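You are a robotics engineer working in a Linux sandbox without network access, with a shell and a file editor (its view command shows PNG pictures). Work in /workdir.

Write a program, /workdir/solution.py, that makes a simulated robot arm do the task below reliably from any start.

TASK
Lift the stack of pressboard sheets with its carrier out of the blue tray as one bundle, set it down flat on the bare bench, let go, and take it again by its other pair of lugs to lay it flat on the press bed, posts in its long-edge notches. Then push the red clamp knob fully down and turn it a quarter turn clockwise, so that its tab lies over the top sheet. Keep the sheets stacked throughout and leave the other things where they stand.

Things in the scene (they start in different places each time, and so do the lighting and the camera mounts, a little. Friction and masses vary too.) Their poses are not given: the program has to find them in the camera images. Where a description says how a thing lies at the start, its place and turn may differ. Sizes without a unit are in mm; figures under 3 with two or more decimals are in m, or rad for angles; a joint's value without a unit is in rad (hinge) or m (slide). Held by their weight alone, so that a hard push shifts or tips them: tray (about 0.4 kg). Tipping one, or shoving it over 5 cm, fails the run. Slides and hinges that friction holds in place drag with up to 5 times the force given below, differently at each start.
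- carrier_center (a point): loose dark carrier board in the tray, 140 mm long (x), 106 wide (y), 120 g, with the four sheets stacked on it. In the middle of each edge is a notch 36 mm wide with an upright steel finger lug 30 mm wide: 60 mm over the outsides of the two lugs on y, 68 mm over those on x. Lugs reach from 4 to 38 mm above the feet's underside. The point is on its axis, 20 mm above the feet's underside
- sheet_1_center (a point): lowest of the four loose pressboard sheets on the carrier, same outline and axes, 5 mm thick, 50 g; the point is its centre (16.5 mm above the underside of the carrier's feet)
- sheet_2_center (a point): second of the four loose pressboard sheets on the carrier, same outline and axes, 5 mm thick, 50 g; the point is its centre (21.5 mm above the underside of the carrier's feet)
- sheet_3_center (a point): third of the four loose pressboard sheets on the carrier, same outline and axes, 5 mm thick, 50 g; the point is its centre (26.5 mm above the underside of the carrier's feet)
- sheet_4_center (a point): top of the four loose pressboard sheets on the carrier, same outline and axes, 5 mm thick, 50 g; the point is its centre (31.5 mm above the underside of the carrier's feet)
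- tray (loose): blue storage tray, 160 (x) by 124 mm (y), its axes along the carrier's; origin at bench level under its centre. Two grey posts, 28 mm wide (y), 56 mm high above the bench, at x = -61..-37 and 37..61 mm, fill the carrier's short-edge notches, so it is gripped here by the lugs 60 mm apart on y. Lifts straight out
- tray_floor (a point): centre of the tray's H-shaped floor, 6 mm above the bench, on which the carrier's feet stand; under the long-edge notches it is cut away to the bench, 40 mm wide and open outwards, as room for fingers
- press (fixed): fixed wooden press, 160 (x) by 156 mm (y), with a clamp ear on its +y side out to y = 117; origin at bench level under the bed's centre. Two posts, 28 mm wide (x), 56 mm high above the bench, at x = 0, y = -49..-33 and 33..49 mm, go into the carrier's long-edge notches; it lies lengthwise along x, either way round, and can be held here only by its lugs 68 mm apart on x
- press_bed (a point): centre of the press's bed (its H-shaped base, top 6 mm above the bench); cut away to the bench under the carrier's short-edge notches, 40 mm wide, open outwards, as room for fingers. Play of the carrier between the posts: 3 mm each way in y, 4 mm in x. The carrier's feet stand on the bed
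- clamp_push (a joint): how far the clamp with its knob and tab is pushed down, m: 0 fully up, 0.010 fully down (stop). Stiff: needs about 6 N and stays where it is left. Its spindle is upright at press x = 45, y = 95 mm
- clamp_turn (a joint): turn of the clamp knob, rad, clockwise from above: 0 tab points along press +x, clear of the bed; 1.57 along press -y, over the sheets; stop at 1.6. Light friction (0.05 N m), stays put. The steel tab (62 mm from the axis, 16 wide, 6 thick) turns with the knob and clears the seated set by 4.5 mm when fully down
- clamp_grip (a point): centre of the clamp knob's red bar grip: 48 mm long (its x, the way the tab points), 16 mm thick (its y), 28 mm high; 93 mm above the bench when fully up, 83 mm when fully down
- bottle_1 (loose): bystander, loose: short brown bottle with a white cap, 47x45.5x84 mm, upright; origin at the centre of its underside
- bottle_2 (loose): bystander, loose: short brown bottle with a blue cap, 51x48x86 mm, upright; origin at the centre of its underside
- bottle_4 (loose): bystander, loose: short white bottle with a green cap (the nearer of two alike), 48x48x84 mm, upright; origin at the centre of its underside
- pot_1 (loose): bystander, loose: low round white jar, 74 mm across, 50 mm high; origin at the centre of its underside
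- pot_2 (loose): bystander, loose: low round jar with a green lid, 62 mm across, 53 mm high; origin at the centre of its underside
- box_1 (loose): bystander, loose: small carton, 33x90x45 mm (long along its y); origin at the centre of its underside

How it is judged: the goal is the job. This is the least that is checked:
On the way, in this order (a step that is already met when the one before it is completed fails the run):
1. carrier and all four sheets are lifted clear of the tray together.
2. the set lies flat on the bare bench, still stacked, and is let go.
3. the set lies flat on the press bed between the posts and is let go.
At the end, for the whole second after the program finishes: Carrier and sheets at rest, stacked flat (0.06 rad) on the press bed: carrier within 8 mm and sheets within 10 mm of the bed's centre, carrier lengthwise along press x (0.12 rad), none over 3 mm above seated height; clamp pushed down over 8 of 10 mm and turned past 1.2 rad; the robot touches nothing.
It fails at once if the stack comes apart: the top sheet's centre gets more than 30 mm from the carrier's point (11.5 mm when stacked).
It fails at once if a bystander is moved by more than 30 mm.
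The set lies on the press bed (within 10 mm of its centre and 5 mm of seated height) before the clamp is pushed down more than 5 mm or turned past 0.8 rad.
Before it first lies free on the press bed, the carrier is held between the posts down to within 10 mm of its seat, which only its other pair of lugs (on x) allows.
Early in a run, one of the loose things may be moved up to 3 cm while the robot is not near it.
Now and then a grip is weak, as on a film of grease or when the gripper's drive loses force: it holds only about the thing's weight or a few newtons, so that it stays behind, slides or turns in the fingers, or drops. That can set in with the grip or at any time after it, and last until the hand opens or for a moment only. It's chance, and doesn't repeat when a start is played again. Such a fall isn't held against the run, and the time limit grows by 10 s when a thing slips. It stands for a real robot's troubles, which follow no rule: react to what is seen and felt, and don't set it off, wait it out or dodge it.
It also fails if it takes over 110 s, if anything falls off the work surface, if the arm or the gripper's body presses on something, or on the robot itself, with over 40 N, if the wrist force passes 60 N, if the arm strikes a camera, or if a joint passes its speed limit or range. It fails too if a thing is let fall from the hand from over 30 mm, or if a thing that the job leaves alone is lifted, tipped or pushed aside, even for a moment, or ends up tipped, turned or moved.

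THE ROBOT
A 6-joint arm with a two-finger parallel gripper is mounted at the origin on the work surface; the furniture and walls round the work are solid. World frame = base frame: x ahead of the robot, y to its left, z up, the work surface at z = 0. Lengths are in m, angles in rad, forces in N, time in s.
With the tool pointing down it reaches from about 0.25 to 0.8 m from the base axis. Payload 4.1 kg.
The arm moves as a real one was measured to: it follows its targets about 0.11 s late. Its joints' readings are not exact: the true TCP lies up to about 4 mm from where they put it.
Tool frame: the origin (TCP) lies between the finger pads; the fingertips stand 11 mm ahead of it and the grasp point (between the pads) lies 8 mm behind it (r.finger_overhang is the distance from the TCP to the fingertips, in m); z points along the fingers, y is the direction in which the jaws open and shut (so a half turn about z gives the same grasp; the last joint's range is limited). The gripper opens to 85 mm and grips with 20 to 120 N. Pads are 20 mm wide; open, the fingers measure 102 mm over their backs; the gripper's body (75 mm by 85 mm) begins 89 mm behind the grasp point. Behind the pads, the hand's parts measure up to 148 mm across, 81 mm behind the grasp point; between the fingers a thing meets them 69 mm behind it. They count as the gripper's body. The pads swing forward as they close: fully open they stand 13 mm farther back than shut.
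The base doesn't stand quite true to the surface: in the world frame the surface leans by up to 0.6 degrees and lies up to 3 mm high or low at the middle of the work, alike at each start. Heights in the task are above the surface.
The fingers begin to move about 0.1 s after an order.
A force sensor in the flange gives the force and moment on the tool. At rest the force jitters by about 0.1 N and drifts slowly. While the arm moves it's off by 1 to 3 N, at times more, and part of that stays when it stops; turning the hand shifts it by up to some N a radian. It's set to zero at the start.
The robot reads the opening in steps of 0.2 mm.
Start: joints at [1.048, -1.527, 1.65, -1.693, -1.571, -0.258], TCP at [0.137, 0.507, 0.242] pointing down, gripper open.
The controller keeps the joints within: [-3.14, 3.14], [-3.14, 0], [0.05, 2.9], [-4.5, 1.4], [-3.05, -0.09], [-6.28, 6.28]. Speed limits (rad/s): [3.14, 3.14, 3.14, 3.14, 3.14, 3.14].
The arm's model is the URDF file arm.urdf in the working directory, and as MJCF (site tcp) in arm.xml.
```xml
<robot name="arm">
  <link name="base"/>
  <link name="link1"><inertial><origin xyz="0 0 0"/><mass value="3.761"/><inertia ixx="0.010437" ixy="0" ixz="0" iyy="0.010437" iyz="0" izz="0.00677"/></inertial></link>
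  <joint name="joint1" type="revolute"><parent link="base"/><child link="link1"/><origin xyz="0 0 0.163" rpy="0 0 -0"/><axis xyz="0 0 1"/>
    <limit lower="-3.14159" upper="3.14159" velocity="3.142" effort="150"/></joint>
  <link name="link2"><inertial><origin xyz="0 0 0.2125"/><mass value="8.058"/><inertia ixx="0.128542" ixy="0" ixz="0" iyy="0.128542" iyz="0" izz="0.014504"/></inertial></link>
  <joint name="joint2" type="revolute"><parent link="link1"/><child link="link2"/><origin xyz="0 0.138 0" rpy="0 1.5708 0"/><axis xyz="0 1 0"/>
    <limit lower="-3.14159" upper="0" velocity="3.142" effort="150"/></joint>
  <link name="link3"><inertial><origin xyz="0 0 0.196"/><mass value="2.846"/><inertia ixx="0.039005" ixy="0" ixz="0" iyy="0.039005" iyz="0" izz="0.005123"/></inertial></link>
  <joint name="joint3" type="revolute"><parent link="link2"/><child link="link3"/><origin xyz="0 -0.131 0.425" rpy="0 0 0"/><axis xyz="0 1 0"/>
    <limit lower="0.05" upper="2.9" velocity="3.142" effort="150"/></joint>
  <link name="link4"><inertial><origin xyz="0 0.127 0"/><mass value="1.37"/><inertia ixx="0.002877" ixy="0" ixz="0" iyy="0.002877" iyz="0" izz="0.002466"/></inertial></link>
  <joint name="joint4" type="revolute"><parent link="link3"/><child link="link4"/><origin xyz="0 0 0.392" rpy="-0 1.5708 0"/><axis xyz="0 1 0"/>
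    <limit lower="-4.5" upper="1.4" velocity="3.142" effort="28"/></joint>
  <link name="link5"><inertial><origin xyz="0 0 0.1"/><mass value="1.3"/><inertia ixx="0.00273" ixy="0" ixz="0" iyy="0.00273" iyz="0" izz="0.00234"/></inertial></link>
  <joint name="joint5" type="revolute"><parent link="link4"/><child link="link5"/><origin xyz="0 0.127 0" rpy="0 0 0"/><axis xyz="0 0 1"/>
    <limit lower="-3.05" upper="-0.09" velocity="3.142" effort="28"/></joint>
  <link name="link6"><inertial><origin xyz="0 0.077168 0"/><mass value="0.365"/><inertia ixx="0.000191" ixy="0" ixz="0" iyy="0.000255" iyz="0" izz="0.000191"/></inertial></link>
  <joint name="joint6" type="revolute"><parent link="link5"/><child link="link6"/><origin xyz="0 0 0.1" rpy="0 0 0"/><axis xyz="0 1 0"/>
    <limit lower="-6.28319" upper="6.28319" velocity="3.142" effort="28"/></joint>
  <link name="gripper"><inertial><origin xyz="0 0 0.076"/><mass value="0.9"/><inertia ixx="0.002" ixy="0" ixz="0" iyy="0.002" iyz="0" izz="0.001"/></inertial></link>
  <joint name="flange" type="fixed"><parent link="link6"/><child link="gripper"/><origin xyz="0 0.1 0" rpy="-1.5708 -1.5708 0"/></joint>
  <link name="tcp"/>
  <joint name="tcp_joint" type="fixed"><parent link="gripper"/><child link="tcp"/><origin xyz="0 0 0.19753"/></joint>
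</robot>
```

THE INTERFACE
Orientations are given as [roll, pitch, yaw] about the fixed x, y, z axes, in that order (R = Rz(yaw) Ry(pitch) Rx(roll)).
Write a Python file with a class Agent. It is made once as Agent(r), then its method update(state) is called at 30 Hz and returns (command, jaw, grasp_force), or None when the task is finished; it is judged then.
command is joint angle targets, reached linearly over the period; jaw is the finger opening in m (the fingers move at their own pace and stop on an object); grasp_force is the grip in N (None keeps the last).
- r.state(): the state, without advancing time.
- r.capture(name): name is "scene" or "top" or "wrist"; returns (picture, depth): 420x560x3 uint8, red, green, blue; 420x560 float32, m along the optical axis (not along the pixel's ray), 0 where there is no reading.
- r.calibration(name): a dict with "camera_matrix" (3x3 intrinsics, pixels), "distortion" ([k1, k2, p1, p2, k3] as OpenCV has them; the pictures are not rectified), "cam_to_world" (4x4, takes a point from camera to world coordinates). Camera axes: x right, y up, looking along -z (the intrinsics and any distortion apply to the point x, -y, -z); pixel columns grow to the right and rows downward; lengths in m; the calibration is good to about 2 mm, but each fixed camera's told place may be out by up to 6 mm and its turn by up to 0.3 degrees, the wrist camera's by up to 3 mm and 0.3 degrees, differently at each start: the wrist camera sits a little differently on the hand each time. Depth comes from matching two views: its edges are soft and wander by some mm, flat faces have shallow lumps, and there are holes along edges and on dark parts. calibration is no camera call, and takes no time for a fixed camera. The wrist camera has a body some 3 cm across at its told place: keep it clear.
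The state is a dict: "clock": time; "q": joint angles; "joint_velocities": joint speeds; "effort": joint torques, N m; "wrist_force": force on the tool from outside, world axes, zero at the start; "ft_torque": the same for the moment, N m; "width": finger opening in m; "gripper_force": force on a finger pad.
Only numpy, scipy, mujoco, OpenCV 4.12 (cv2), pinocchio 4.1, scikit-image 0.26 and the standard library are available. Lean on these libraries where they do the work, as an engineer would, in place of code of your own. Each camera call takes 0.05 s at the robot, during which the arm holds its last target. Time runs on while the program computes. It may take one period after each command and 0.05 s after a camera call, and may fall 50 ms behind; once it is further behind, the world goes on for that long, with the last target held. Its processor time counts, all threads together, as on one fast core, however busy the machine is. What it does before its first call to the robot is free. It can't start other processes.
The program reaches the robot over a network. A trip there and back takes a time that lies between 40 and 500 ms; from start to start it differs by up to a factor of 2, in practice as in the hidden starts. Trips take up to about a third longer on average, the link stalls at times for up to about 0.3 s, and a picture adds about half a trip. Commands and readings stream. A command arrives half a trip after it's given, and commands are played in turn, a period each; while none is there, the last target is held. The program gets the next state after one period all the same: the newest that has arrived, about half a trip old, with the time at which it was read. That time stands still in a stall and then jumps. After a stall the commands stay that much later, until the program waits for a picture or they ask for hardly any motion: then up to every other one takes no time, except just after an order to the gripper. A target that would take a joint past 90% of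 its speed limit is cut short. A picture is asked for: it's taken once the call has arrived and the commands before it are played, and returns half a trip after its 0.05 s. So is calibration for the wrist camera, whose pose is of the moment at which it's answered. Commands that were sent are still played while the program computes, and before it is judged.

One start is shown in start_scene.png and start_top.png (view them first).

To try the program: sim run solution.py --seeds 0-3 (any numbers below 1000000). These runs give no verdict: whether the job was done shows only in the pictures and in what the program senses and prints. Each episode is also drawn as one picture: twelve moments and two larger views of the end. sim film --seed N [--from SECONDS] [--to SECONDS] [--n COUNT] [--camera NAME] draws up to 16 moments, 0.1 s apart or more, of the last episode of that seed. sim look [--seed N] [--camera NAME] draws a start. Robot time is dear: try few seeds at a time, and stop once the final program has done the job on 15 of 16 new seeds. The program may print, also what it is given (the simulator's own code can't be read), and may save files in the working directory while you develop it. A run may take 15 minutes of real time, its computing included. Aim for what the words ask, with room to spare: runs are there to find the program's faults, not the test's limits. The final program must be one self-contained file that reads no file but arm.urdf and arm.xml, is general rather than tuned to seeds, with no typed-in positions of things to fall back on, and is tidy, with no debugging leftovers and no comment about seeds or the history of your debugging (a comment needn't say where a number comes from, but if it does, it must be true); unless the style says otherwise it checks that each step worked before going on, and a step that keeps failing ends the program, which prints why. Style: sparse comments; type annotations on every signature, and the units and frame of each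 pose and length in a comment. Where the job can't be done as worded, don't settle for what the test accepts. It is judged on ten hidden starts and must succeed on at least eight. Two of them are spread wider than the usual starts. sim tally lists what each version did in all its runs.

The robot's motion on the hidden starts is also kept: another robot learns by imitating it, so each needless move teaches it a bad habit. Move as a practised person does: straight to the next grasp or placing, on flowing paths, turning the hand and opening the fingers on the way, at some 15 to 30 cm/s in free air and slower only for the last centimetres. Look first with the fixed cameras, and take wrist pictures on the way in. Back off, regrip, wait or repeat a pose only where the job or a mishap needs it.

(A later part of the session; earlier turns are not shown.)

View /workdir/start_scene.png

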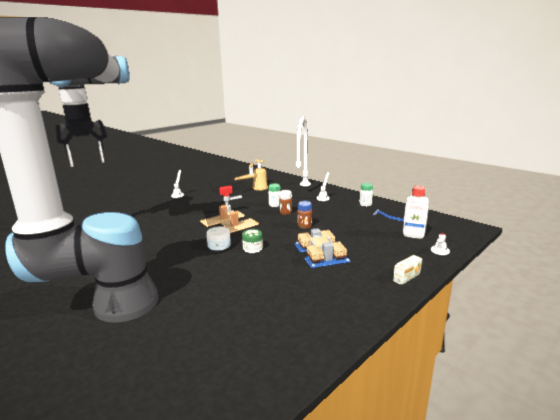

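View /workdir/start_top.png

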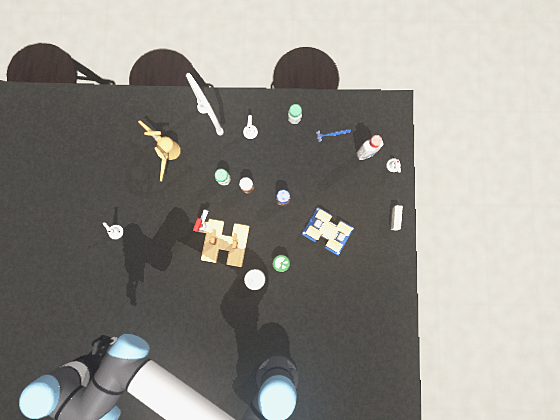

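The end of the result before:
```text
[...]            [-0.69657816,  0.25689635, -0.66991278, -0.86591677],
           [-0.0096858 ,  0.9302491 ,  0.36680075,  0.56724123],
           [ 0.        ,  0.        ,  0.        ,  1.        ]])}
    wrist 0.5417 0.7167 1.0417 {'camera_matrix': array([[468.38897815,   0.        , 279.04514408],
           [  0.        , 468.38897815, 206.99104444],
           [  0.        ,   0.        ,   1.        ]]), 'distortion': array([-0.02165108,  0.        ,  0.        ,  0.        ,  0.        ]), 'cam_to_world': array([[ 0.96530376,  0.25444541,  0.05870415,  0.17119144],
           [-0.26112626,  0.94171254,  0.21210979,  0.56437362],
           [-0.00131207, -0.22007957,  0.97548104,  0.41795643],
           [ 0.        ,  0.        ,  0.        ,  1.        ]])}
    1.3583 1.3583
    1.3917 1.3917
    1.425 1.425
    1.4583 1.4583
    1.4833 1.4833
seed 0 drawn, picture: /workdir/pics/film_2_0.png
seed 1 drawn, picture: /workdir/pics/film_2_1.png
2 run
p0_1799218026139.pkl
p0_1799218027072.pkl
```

```bash
cd /workdir; cat > dev/v0.py <<'E'
import numpy as np,pickle,glob,cv2,mujoco
np.set_printoptions(precision=4,suppress=True)
from scipy.spatial.transform import Rotation as Ro
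def cloud(dep,c):
    v,u=np.mgrid[:420,:560]
    n=cv2.undistortPoints(np.stack([u,v],-1).reshape(-1,1,2).astype(np.float32),c['camera_matrix'],c['distortion']).reshape(420,560,2)
    P=np.stack([n[...,0]*dep,-n[...,1]*dep,-dep],-1)
    T=c['cam_to_world'];return P@T[:3,:3].T+T[:3,3]
if __name__=='__main__':
  m=mujoco.MjModel.from_xml_path('arm.xml');dd=mujoco.MjData(m)
  rows=[]
  for f in sorted(glob.glob('data/p0*')):
    d=pickle.load(open(f,'rb'));row=[]
    dd.qpos[:]=d['st']['q'];mujoco.mj_kinematics(m,dd)
    T=np.eye(4);T[:3,:3]=dd.site_xmat[0].reshape(3,3);T[:3,3]=dd.site_xpos[0];print(T);print(np.linalg.inv(T)@d['wrist'][1]['cam_to_world'])
    for n in('top','scene','wrist'):
        (im,dep),c=d[n];P=cloud(dep,c)
        z=cv2.applyColorMap(np.clip((P[...,2]+.02)/.12*255,0,255).astype(np.uint8),cv2.COLORMAP_TURBO);z[dep==0]=0
        row.append(z)
        k=(dep>0)&(abs(P[...,2])<.02)
        A=np.c_[P[k][:,:2],np.ones(k.sum())];co=np.linalg.lstsq(A,P[k][:,2],rcond=None)[0];print(n,co,np.std(A@co-P[k][:,2]),(dep==0).mean())
    rows.append(cv2.hconcat(row))
  cv2.imwrite('/tmp/a.png',cv2.vconcat(rows))
E
python3 dev/v0.py
```

View /tmp/a.png

View /workdir/pics/film_2_0.png

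```text
[[ 0.2617  0.9651 -0.      0.1374]
 [ 0.9651 -0.2617 -0.0001  0.5067]
 [-0.0001 -0.     -1.      0.2421]
 [ 0.      0.      0.      1.    ]]
[[ 0.0006  0.9755  0.22    0.0645]
 [ 1.     -0.0009  0.0011  0.0175]
 [ 0.0013  0.22   -0.9755 -0.1758]
 [ 0.      0.      0.      1.    ]]
top [-0.0013  0.0086  0.0058] 0.003353194565934283 0.01982142857142857
scene [-0.0046  0.0124  0.0078] 0.0025652083184768333 0.3619855442176871
wrist [-0.0069  0.0135  0.0015] 0.0009644431970055312 0.012967687074829932
[[ 0.2617  0.9651 -0.      0.1374]
 [ 0.9651 -0.2617 -0.0001  0.5067]
 [-0.0001 -0.     -1.      0.2421]
 [ 0.      0.      0.      1.    ]]
[[ 0.0006  0.9755  0.22    0.0645]
 [ 1.     -0.0009  0.0011  0.0175]
 [ 0.0013  0.22   -0.9755 -0.1758]
 [ 0.      0.      0.      1.    ]]
top [-0.0018  0.0118 -0.0033] 0.0036109932072178404 0.020569727891156464
scene [-0.0001  0.0112  0.0014] 0.002710318889503311 0.36765731292517007
wrist [-0.0041  0.0125  0.0015] 0.0009268703257998674 0.013239795918367346
```

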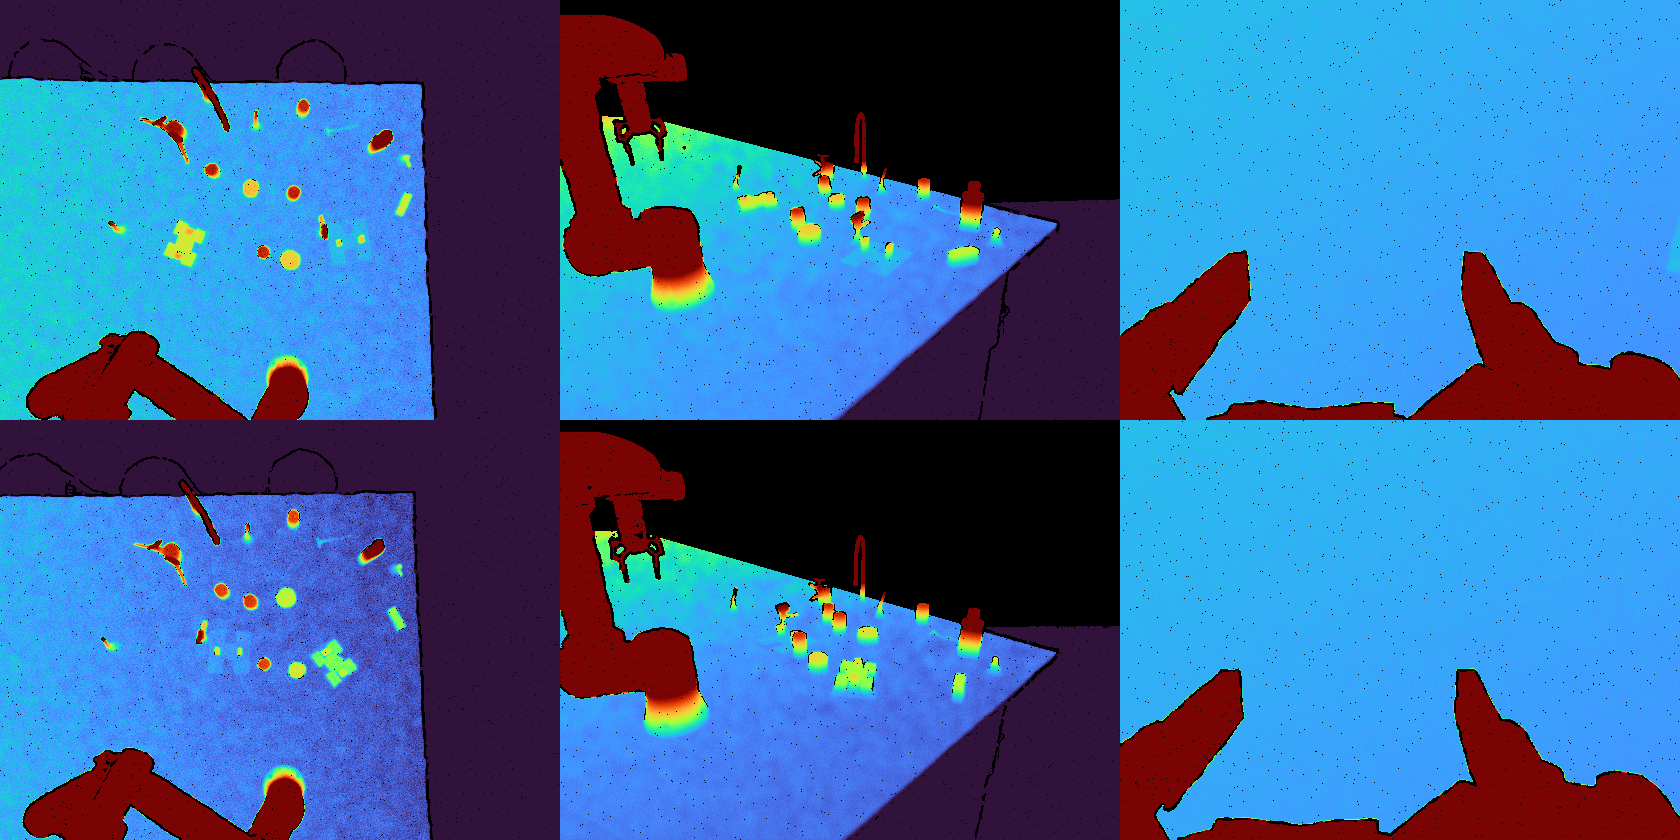

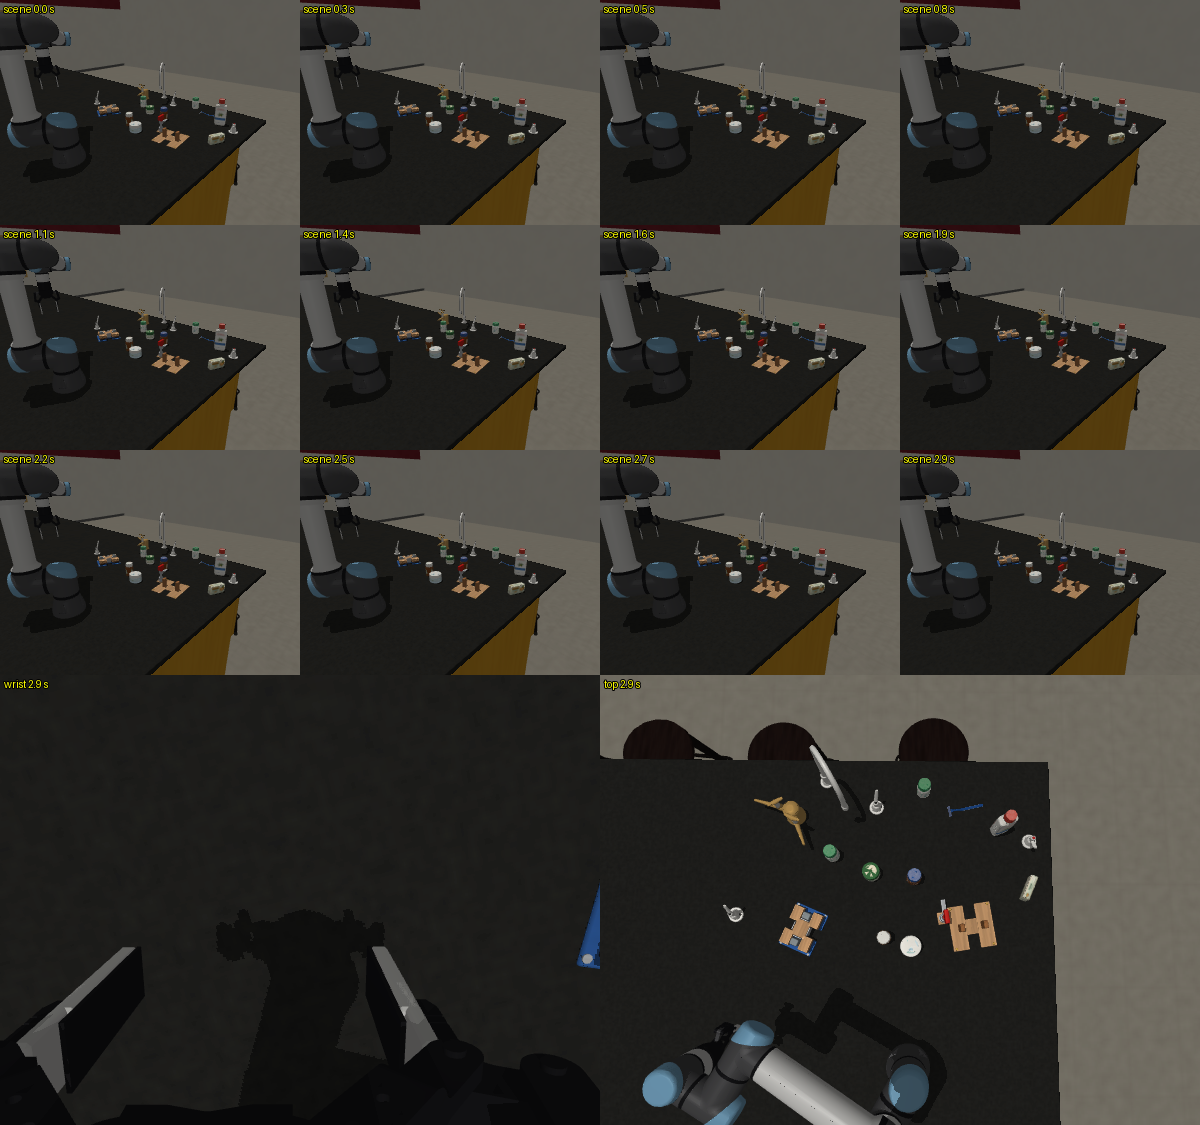

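```bash
cd /workdir; cat > dev/v1.py <<'E'
import sys;sys.path.insert(0,'dev')
from v0 import *
d=pickle.load(open(sorted(glob.glob('data/p0*'))[0],'rb'))
(im,dep),c=d['top'];P=cloud(dep,c)
for u,v in[(186,244),(349,241),(200,232),(341,242),(361,240),(324,232),(230,280),(176,256),(195,262)]:print(u,v,P[v,u],im[v,u])
E
python3 dev/v1.py
cat > dev/probe1.py <<'E'
import numpy as np, pickle, time, mujoco
from scipy.spatial.transform import Rotation as Ro
m=mujoco.MjModel.from_xml_path('arm.xml');dd=mujoco.MjData(m)
def fk(q):
    dd.qpos[:]=q;mujoco.mj_kinematics(m,dd);return dd.site_xpos[0].copy(),dd.site_xmat[0].reshape(3,3).copy()
def ik(p,yaw,q):
    R=Ro.from_euler('xyz',[np.pi,0,yaw]).as_matrix();q=q.copy();J=np.zeros((6,6))
    for _ in range(5):
        a,b=fk(q);mujoco.mj_comPos(m,dd);mujoco.mj_jacSite(m,dd,J[:3],J[3:],0)
        q+=np.linalg.solve(J,np.r_[p-a,Ro.from_matrix(R@b.T).as_rotvec()])
    return q
class Agent:
    def __init__(s,r):
        s.r=r;s.q=r.state()['q'];p,R=fk(s.q);s.p=np.r_[p,np.arctan2(R[1,0],R[0,0])];s.jaw=.085;s.g=s.run();s.D={};s.log=[]
    def move(s,t,T):
        a=s.p.copy();n=int(T*30)
        for i in range(1,n+1):
            u=i/n;s.p=a+(np.array(t)-a)*(10*u**3-15*u**4+6*u**5);yield
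    def wait(s,n):
        for _ in range(n):yield
    def cap(s,k):
        yield from s.wait(6)
        s.D[k]=(s.r.capture('wrist'),s.r.calibration('wrist'),s.r.state())
    def run(s):
        yield from s.move([SX,SY,.17,-.42],2);yield from s.cap('s17')
        yield from s.move([SX,SY,.11,-.42],.7);yield from s.cap('s11')
        yield from s.move([SX,SY,.075,-.42],.7);yield from s.cap('s07')
        yield from s.move([SX,SY,.17,-.42],1)
        yield from s.move([PX,PY,.17,.15],2.2);yield from s.cap('p17')
        yield from s.move([PX,PY,.14,1.72],1.5);yield from s.cap('p14')
        yield from s.move([PX,PY,.17,1.72],.5)
        yield from s.move([.3,.12,.17,0],2);
        yield from s.move([.3,.12,.06,0],1);
        for w in(.085,.076,.068,.06,.04,.016,0):
            s.jaw=w;yield from s.wait(12);yield from s.cap('w%d'%(w*1000))
        yield from s.move([.3,.12,.021,0],1);yield from s.wait(10)
        f0=s.st['wrist_force'][2]
        while s.st['wrist_force'][2]-f0<6 and s.p[2]>0: s.p[2]-=.003/30;yield
        yield from s.wait(20)
        yield from s.move([.3,.12,.03,0],1)
        pickle.dump((s.D,s.log),open('data/p1.pkl','wb'))
    def update(s,st):
        s.st=st
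        try:next(s.g)
        except StopIteration:return None
        s.q=ik(s.p[:3],s.p[3],s.q);s.log.append((st,s.p.copy(),s.jaw,fk(st['q'])[0]));return s.q,s.jaw,40
E
```

```text
186 244 [0.4712 0.3681 0.0508] [247 245 221]
349 241 [ 0.4847 -0.2296  0.0092] [247 242 213]
200 232 [0.5149 0.3192 0.048 ] [247 247 230]
341 242 [ 0.4802 -0.196   0.033 ] [244 209 152]
361 240 [ 0.4868 -0.2631  0.0614] [251 225 163]
324 232 [ 0.5123 -0.1251  0.1117] [248 131 124]
230 280 [0.34   0.2118 0.0133] [78 78 75]
176 256 [0.4281 0.3981 0.0674] [245 246 246]
195 262 [0.4056 0.3421 0.0152] [132 209 255]
```

```bash
cd /workdir; sed -i '2a SX,SY,PX,PY=.468,.366,.483,-.229' dev/probe1.py; sim run dev/probe1.py --seeds 0; cat > dev/v2.py <<'E'
import sys;sys.path.insert(0,'dev')
from v0 import *
D,log=pickle.load(open('data/p1.pkl','rb'))
a=[];b=[]
for k in('s17','s11','s07','p17','p14','w60'):
    (im,dep),c,st=D[k];P=cloud(dep,c);a.append(im[...,::-1])
    z=cv2.applyColorMap(np.clip((P[...,2]+.01)/.08*255,0,255).astype(np.uint8),cv2.COLORMAP_TURBO);z[dep==0]=0;b.append(z)
cv2.imwrite('/tmp/a.png',cv2.vconcat([cv2.hconcat(x) for x in(a[:3],b[:3],a[3:],b[3:])]))
for st,p,j,t in log[-130:-30:3]:print(round(st['clock'],2),round(p[2]*1e3,2),round(t[2]*1e3,2),st['wrist_force'])
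E
python3 dev/v2.py
```

View /tmp/a.png

```text
seed 0: ran (29.32 s)
  peaks (forces smoothed over 0.04 s; joint_speed as a share of its limit): {'wrist_N': 51.95, 'joint_speed': 0.7}
seed 0 drawn, picture: /workdir/pics/film_3_0.png
1 run
23.34 21.01 30.18 [ 5.3836 -5.0957  0.0352]
23.44 21.0 25.23 [ 4.4817 -4.6069 -0.0838]
23.54 21.0 22.33 [ 5.1135 -4.8523  0.1649]
23.64 21.0 21.25 [ 4.7531 -5.7096  0.0258]
23.74 20.9 21.04 [ 4.9673 -5.6766  0.0821]
23.84 20.6 21.0 [ 4.8275 -5.7414  0.4851]
23.94 20.3 21.0 [ 5.2601 -5.5567  0.5263]
24.04 20.0 20.9 [ 4.6784 -5.6232 -0.0236]
24.14 19.7 20.64 [ 4.8777 -5.7999  0.1448]
24.24 19.4 20.34 [ 5.4146 -6.0123  0.1135]
24.34 19.1 20.04 [ 4.9939 -6.354   0.3594]
24.44 18.8 19.74 [ 4.8547 -5.9326  0.3844]
24.54 18.5 19.44 [ 4.941  -5.676   0.2636]
24.64 18.2 19.14 [ 4.8839 -5.4427  0.1223]
24.74 17.9 18.84 [ 4.3899 -5.8724  0.4279]
24.84 17.6 18.54 [ 5.233  -5.1674  0.5944]
24.94 17.3 18.24 [ 4.8222 -5.2912 -0.0904]
25.04 17.0 17.94 [ 4.7481 -5.7997  0.2217]
25.14 16.7 17.64 [ 4.7215 -5.7881  0.2988]
25.24 16.4 17.34 [ 4.7732 -5.7538  0.4145]
25.34 16.1 17.04 [ 4.4485 -5.1979  0.1408]
25.44 15.8 16.74 [ 4.7281 -5.2956  0.0316]
25.54 15.5 16.44 [ 4.8065 -5.4233  0.3335]
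25.64 15.2 16.14 [ 4.6556 -5.0834  0.0423]
25.74 14.9 15.84 [ 5.0628 -5.1783  0.7155]
25.84 14.6 15.54 [ 4.6034 -5.3753  0.7024]
25.94 14.3 15.24 [ 4.9024 -5.5935  0.2859]
26.04 14.2 15.06 [-1.6651 -5.5246 15.4744]
26.14 14.2 14.97 [-8.7719 -5.4795 30.4342]
26.24 14.2 14.9 [-15.8702  -5.633   44.7746]
26.34 14.2 14.88 [-17.13    -5.8806  47.2258]
26.44 14.2 14.88 [-17.1682  -5.5872  47.6255]
26.54 14.2 14.88 [-17.1683  -5.4829  47.8185]
26.64 14.2 14.88 [-17.1403  -5.8726  47.4139]
```

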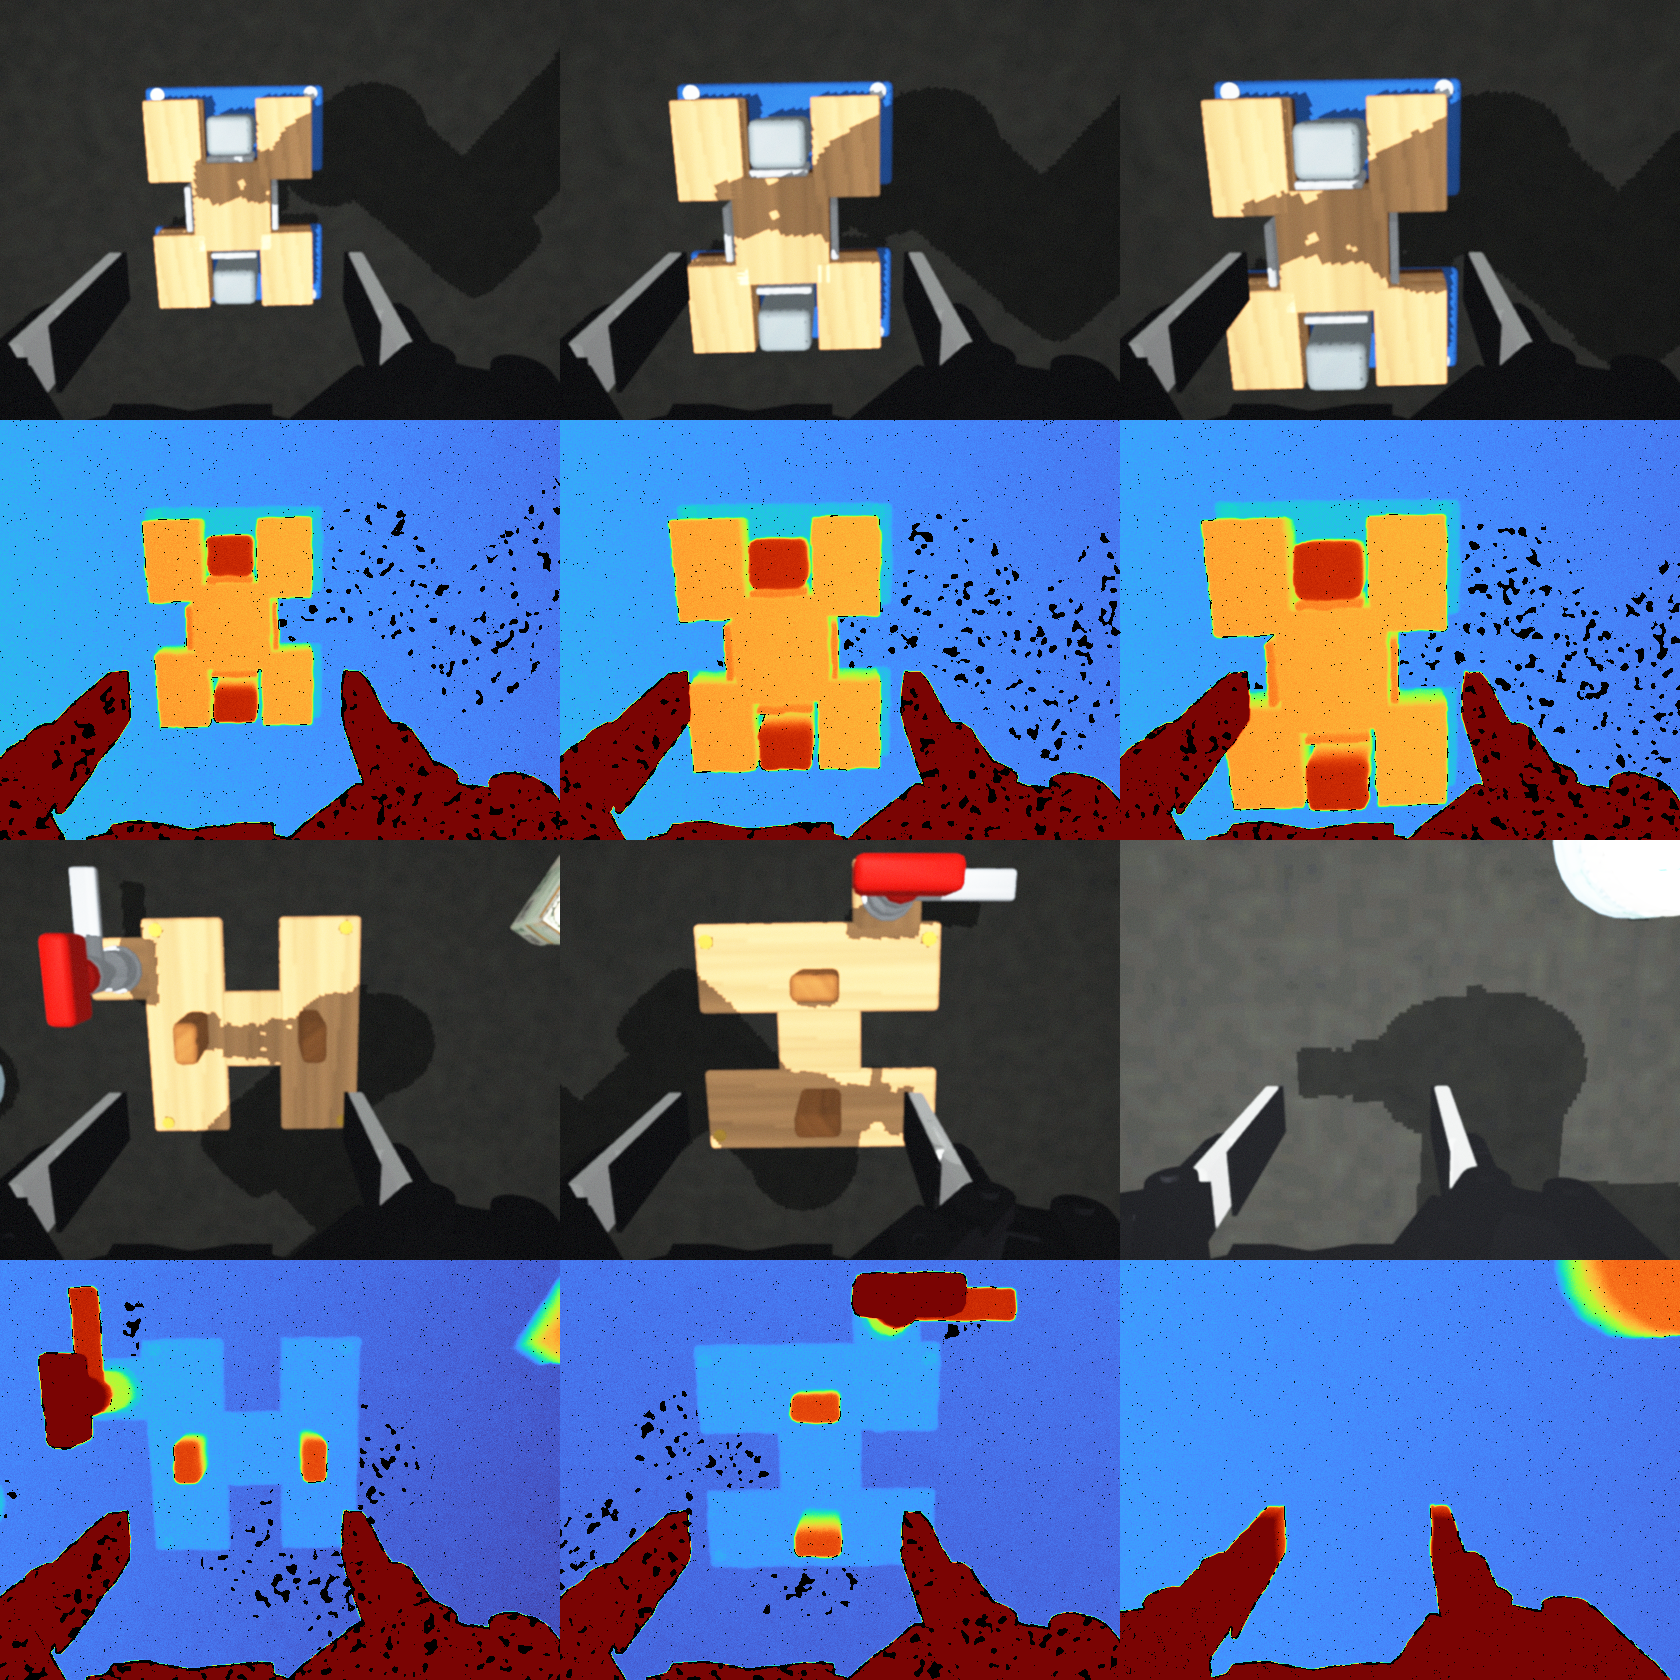

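```bash
cd /workdir; for s in 1 2 3 4 5 6 7 8 9 10 11 12; do sim look --seed $s --camera wrist >/dev/null; done; ls pics; cat > dev/v3.py <<'E'
import sys;sys.path.insert(0,'dev')
from v0 import *
D,log=pickle.load(open('data/p1.pkl','rb'))
def ortho(k,z,cx,cy,yaw):
    (im,dep),c,st=D[k]
    g=np.arange(-400,400)*.0003;X,Y=np.meshgrid(g,-g)
    P=np.stack([cx+X*np.cos(yaw)-Y*np.sin(yaw),cy+X*np.sin(yaw)+Y*np.cos(yaw),X*0+z],-1).reshape(-1,3)
    T=np.linalg.inv(c['cam_to_world']);p=(P@T[:3,:3].T+T[:3,3])*[1,-1,-1]
    uv=cv2.projectPoints(p,np.zeros(3),np.zeros(3),c['camera_matrix'],c['distortion'])[0].reshape(800,800,2).astype(np.float32)
    return cv2.remap(im[...,::-1].copy(),uv,None,cv2.INTER_CUBIC)
for k in D:
    (im,dep),c,st=D[k];P=cloud(dep,c);kk=(dep>0)&(abs(P[...,2]-.004)<.008)&(im.max(-1)<120)
    A=np.c_[P[kk][:,:2]-c['cam_to_world'][:2,3],np.ones(kk.sum())];co=np.linalg.lstsq(A,P[kk][:,2],rcond=None)[0];print(k,co,c['cam_to_world'][:3,3],st['width'])
(im,dep),c,st=D['s11'];P=cloud(dep,c);print(np.median(P[190:240,190:250,2]),np.median(P[130:160,200:240,2]))
(im,dep),c,st=D['p17'];P=cloud(dep,c);print(np.median(P[100:150,170:210,2]),np.median(P[110:160,48:60,2]),np.median(P[40:80,78:90,2]))
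a=cv2.hconcat([ortho('s07',.047,.468,.366,-.42),ortho('p17',.0075,.483,-.229,.15)])
b=cv2.hconcat([cv2.resize(D[k][0][0][230:330,x:x+100,::-1],None,fx=4,fy=4,interpolation=cv2.INTER_CUBIC) for k,x in(('w85',50),('w85',320),('s17',50),('s17',320))])
cv2.imwrite('/tmp/a.png',cv2.vconcat([a,b]))
cv2.imwrite('/tmp/b.png',cv2.vconcat([cv2.hconcat([cv2.imread(f'pics/look_{14+3*r+c}.png')[200:] for c in range(3)]) for r in range(4)]))
E
python3 dev/v3.py
```

View /tmp/a.png

View /tmp/b.png

```text
film_2_0.png
film_2_1.png
film_3_0.png
look_1.png
look_10.png
look_11.png
look_12.png
look_13.png
look_14.png
look_15.png
look_16.png
look_17.png
look_18.png
look_19.png
look_2.png
look_20.png
look_21.png
look_22.png
look_23.png
look_24.png
look_25.png
look_3.png
look_4.png
look_5.png
look_6.png
look_7.png
look_8.png
look_9.png
s17 [0.003  0.0181 0.0051] [0.5198 0.3237 0.3458] 0.085078
s11 [0.0028 0.0183 0.0049] [0.5198 0.3237 0.2858] 0.085078
s07 [0.0026 0.0184 0.0048] [0.5198 0.3237 0.2508] 0.085078
p17 [0.0023 0.0137 0.0009] [ 0.5494 -0.2367  0.3458] 0.085078
p14 [-0.0014  0.0066  0.0012] [ 0.4907 -0.1626  0.3158] 0.085078
w85 [0.0015 0.0168 0.0038] [0.3645 0.1025 0.2358] 0.085078
w76 [0.0015 0.0168 0.0038] [0.3645 0.1025 0.2358] 0.076014
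w68 [0.0016 0.0167 0.0038] [0.3645 0.1025 0.2358] 0.06798
w60 [0.0015 0.0168 0.0038] [0.3645 0.1025 0.2358] 0.059946
w40 [0.0016 0.0168 0.0038] [0.3645 0.1025 0.2358] 0.039964
w16 [0.0015 0.0169 0.0038] [0.3645 0.1025 0.2358] 0.016068
w0 [0.0017 0.0169 0.0038] [0.3645 0.1025 0.2358] 0.0
0.04556870737975925 0.06145611770815598
0.007665202906585983 0.10871169673740154 0.06240338311339669
```

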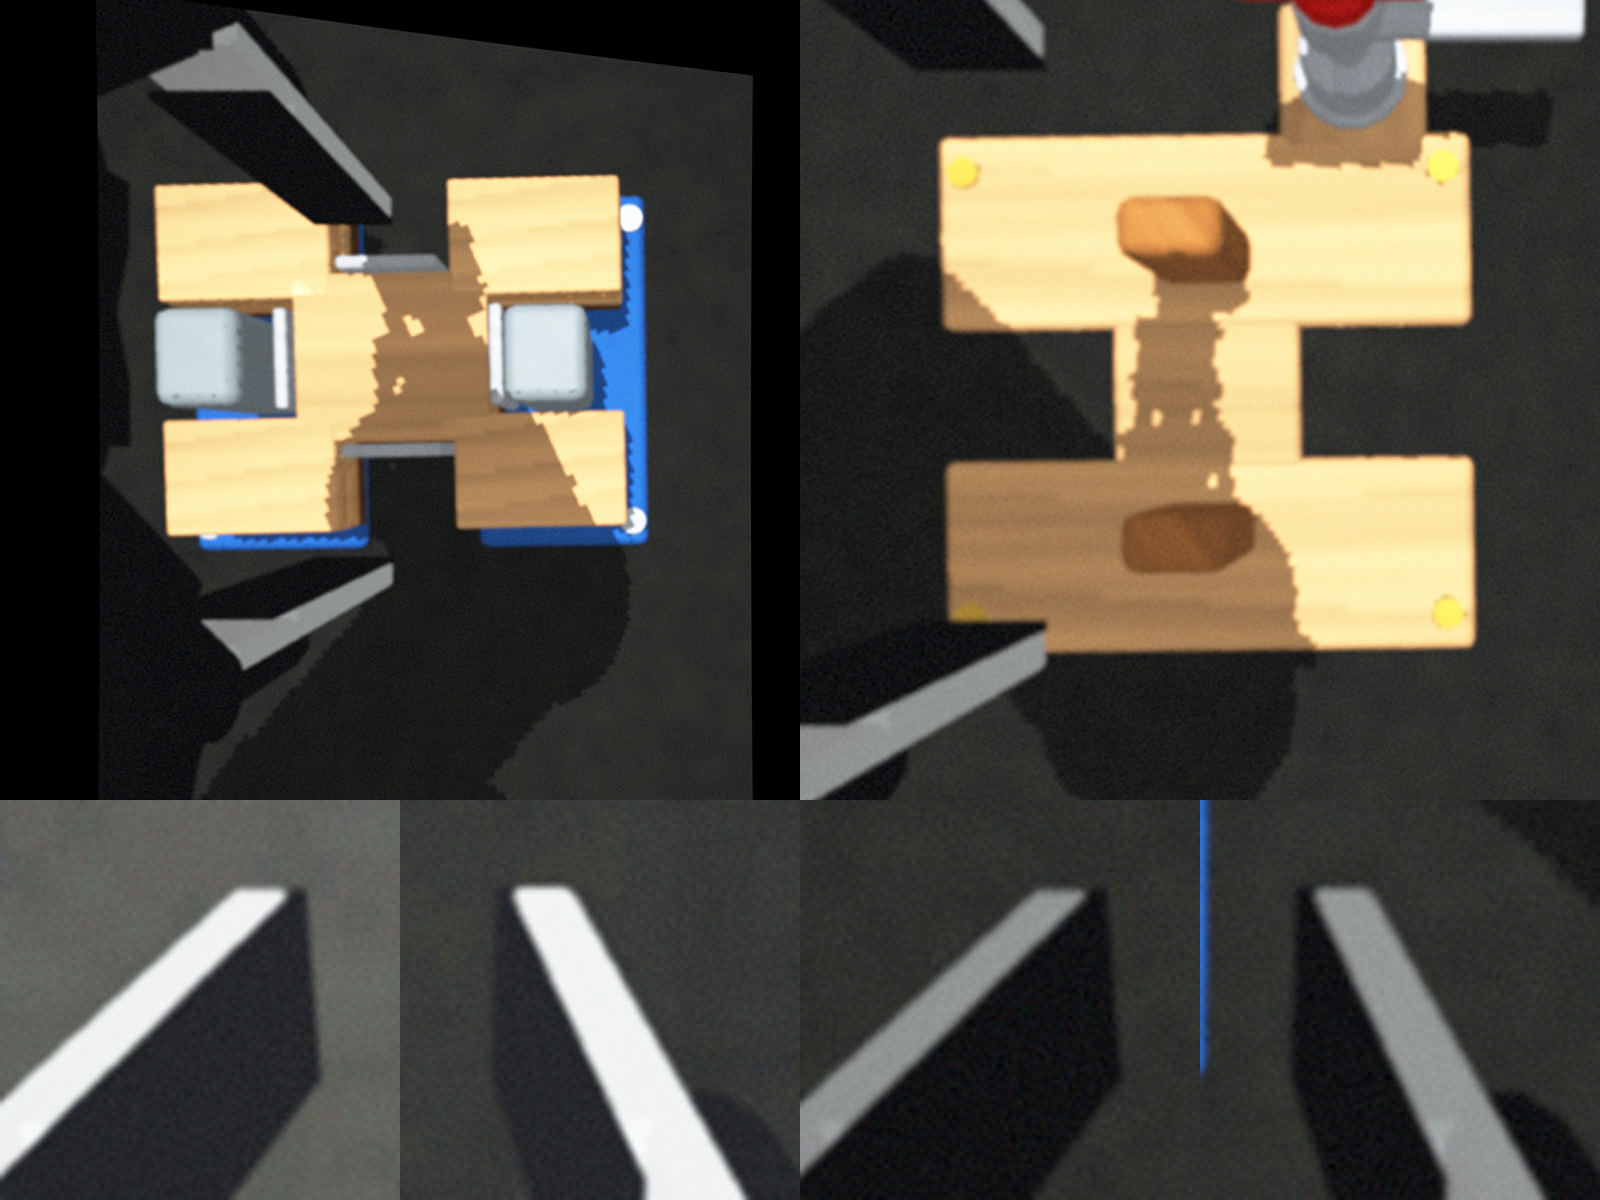

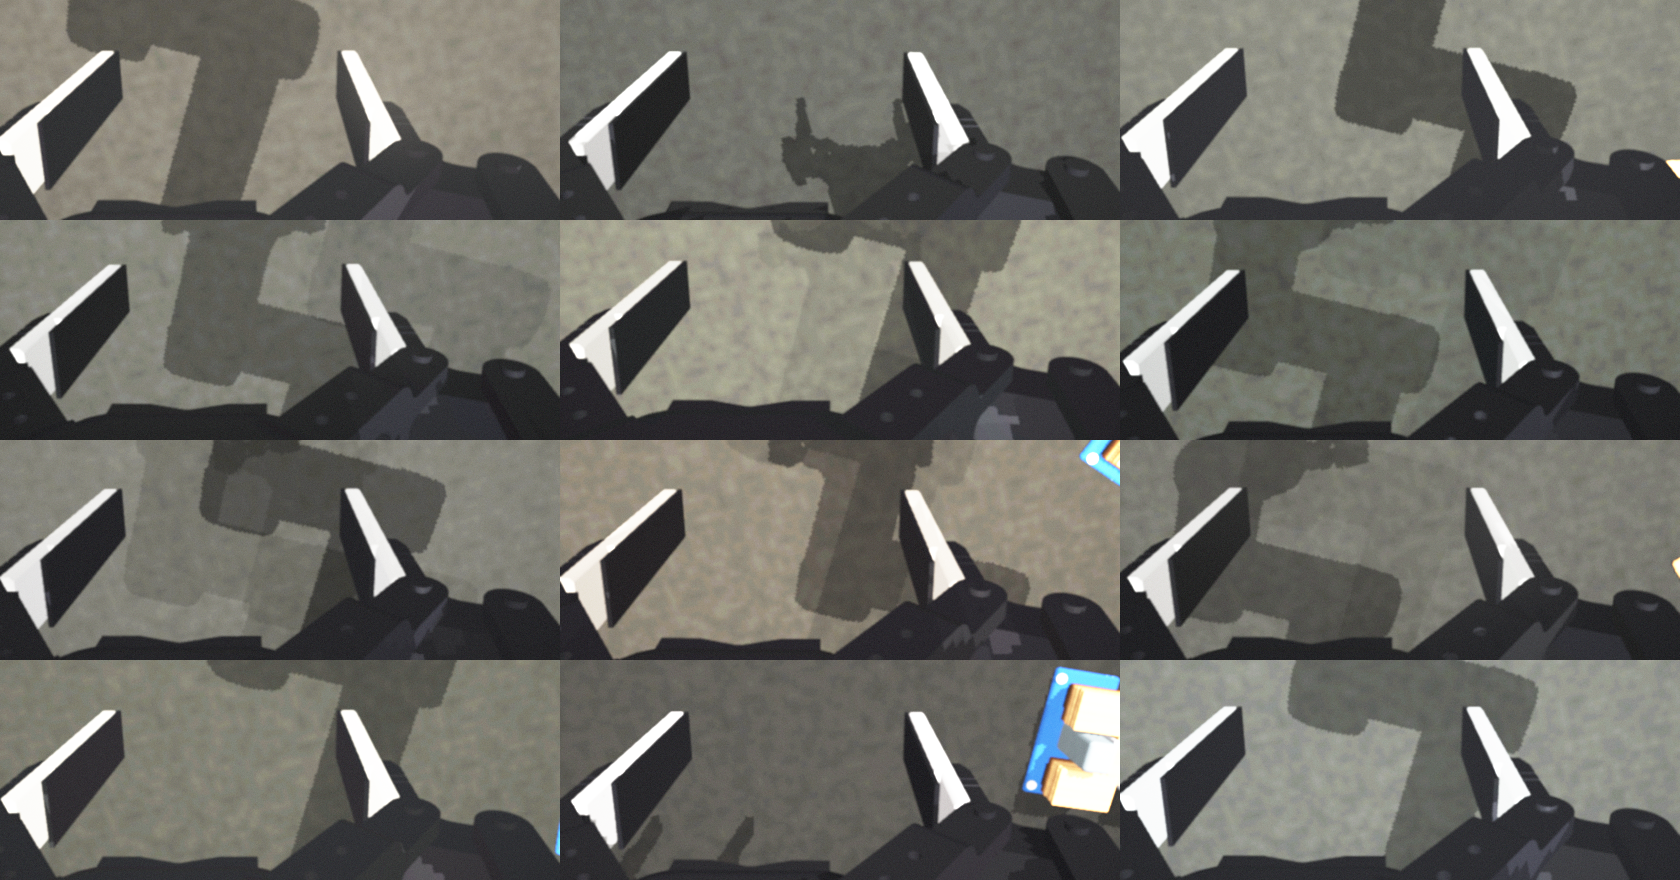

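```bash
cd /workdir; cat > dev/v4.py <<'E'
import sys;sys.path.insert(0,'dev')
from v0 import *
D,log=pickle.load(open('data/p1.pkl','rb'))
d=pickle.load(open(sorted(glob.glob('data/p0*'))[0],'rb'))
m=mujoco.MjModel.from_xml_path('arm.xml');dd=mujoco.MjData(m)
def fk(q):
    dd.qpos[:]=q;mujoco.mj_kinematics(m,dd);T=np.eye(4);T[:3,:3]=dd.site_xmat[0].reshape(3,3);T[:3,3]=dd.site_xpos[0];return T
c=d['wrist'][1];M=np.linalg.inv(fk(d['st']['q']))@c['cam_to_world']
def proj(p):
    T=np.linalg.inv(M);p=(p@T[:3,:3].T+T[:3,3])*[1,-1,-1];return cv2.projectPoints(p,np.zeros(3),np.zeros(3),c['camera_matrix'],c['distortion'])[0].reshape(-1,2)
def ray(uv):
    n=cv2.undistortPoints(np.array([uv],float).reshape(1,1,2),c['camera_matrix'],c['distortion']).ravel();return M[:3,:3]@[n[0],-n[1],-1]
def tip(im,uv):
    u,v=np.round(uv).astype(int);k=4
    g=im[v-20:v+30,u-40:u+40].min(-1).astype(np.float32)
    g=cv2.resize(g,None,fx=k,fy=k,interpolation=cv2.INTER_LINEAR)
    b=g>(np.percentile(g,98)+np.median(g))/2
    n,l,s,_=cv2.connectedComponentsWithStats(b.astype(np.uint8));b=l==1+np.argmax(s[1:,4])
    w=b.sum(1);top=np.argmax(w>0.5*np.median(w[w>0]));rows=np.arange(top+3*k,top+15*k)
    cu=(b[rows]*np.arange(b.shape[1])).sum(1)/w[rows];co=np.polyfit(rows,cu,1)
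    return np.array([u-40+(np.polyval(co,top-.5)+.5)/k-.5,v-20+top/k-.5])
def both(im,w):
    return [ray(tip(im,uv)) for uv in proj(np.array([[.01,-w/2-.004,0],[.01,w/2+.004,0]]))]
R=[]
for i in range(13,26):
    im=cv2.imread(f'pics/look_{i}.png')[...,::-1];r=both(im,.0855);p=np.array([M[:3,3]+x*(-.002-M[2,3])/x[2] for x in r])*1e3
    R.append([*p.mean(0)[:2],p[1,1]-p[0,1],p[1,0]-p[0,0]]);print(R[-1].__repr__().replace('np.float64',''))
print(np.mean(R,0),np.std(R,0))
for k in D:
    (im,dep),_,st=D[k];w=st['width']
    if k[0]!='w' or w<.01:continue
    r=both(im,w);print(k,w,[ (M[:3,3]+x*(R[0][0]/1e3-M[0,3])/x[0])*1e3 for x in r])
(im,dep),_,st=D['w85'];cc=dict(c);cc['cam_to_world']=M;P=cloud(dep,cc)*1e3
for v in(256,262,270,290,310,330):
    for lo,hi in((0,200),(300,450)):
        u=np.where(im[v,lo:hi].min(-1)>200)[0]+lo;print(v,P[v,int(u.mean())],end=' ')
    print()
for st,p,j,t in log:
    if j==.04 : print(round(st['clock'],2),st['width'],end=';')
E
python3 dev/v4.py
```

```text
[(7.51793391335476), (0.1316031540721454), (93.50341658792223), (0.33861646569469794)]
[(8.07494960853738), (-2.5991527389351106), (93.39602920714186), (0.24059173802643663)]
[(7.671750888670653), (0.08738359436951271), (92.58747649575054), (-0.1731329530274488)]
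[(9.146334740239826), (-0.6264712159460473), (93.76025697858438), (0.13185323093947687)]
[(10.618249314949434), (-0.36206543008087166), (92.17782899642805), (0.42872407634916243)]
[(11.8830965514416), (0.30898485788253893), (92.71028658127472), (-0.08096649098885678)]
[(8.383937271248639), (0.10205679047216876), (94.42586831180509), (0.2352962536130505)]
[(8.840093387694884), (-1.426439085443839), (93.57752560985826), (0.3375646200071145)]
[(8.43335149997855), (-1.4453318122803012), (93.69615666457716), (-0.2717148088103567)]
[(9.199092857515506), (0.6911394713242309), (93.67851363594426), (0.027306924613258232)]
[(8.27982627370961), (-2.3131337867217923), (92.1106600559558), (0.23739415041381484)]
[(7.723910058261091), (0.7993495143166243), (92.21149321827521), (-0.07332136049516258)]
[(9.70423604415856), (-1.0724955371723688), (94.11099714258094), (0.030092708504353638)]
[ 8.8828 -0.5942 93.2267  0.1083] [1.2089 1.0583 0.7447 0.2083]
w85 0.085078 [array([  7.5179, -46.0834,  -2.8225]), array([ 7.5179, 46.7158, -1.4823])]
w76 0.076014 [array([  7.5179, -41.7429,   0.6805]), array([ 7.5179, 42.2002,  1.6901])]
w68 0.06798 [array([  7.5179, -37.7   ,   2.9846]), array([ 7.5179, 38.2521,  3.9726])]
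w60 0.059946 [array([  7.5179, -33.787 ,   5.3406]), array([ 7.5179, 34.2815,  6.3089])]
w40 0.039964 [array([  7.5179, -24.0002,   8.8268]), array([ 7.5179, 24.3701,  9.7328])]
w16 0.016068 [array([  7.5179, -12.0278,  10.6488]), array([ 7.5179, 12.5269, 11.1084])]
256 [  7.1993 -46.5879  -6.7125] 256 [ 7.7571 46.3126 -7.9465] 
262 [  7.3567 -46.2193 -13.9894] 262 [  7.4822  46.8321 -13.9229] 
270 [  7.264  -46.4376 -22.0758] 270 [  7.3803  46.8862 -21.952 ] 
290 [  7.0818 -46.7343 -39.4331] 290 [  7.456   46.8521 -39.8499] 
310 [  6.9346 -46.4109 -53.5605] 310 [  7.684   46.7402 -54.6493] 
330 [  7.2613 -45.3936 -66.1462] 330 [  6.6944  46.9951 -64.5158] 
18.7 0.059946;19.22 0.059946;19.25 0.059946;19.28 0.059946;19.32 0.059946;19.35 0.059946;19.38 0.059946;19.42 0.059946;19.45 0.059946;19.48 0.056444;19.52 0.0515;19.55 0.046556;19.58 0.041611999999999996;19.62 0.04017;19.65 0.039964;19.68 0.039964;19.72 0.039964;19.75 0.039964;
```

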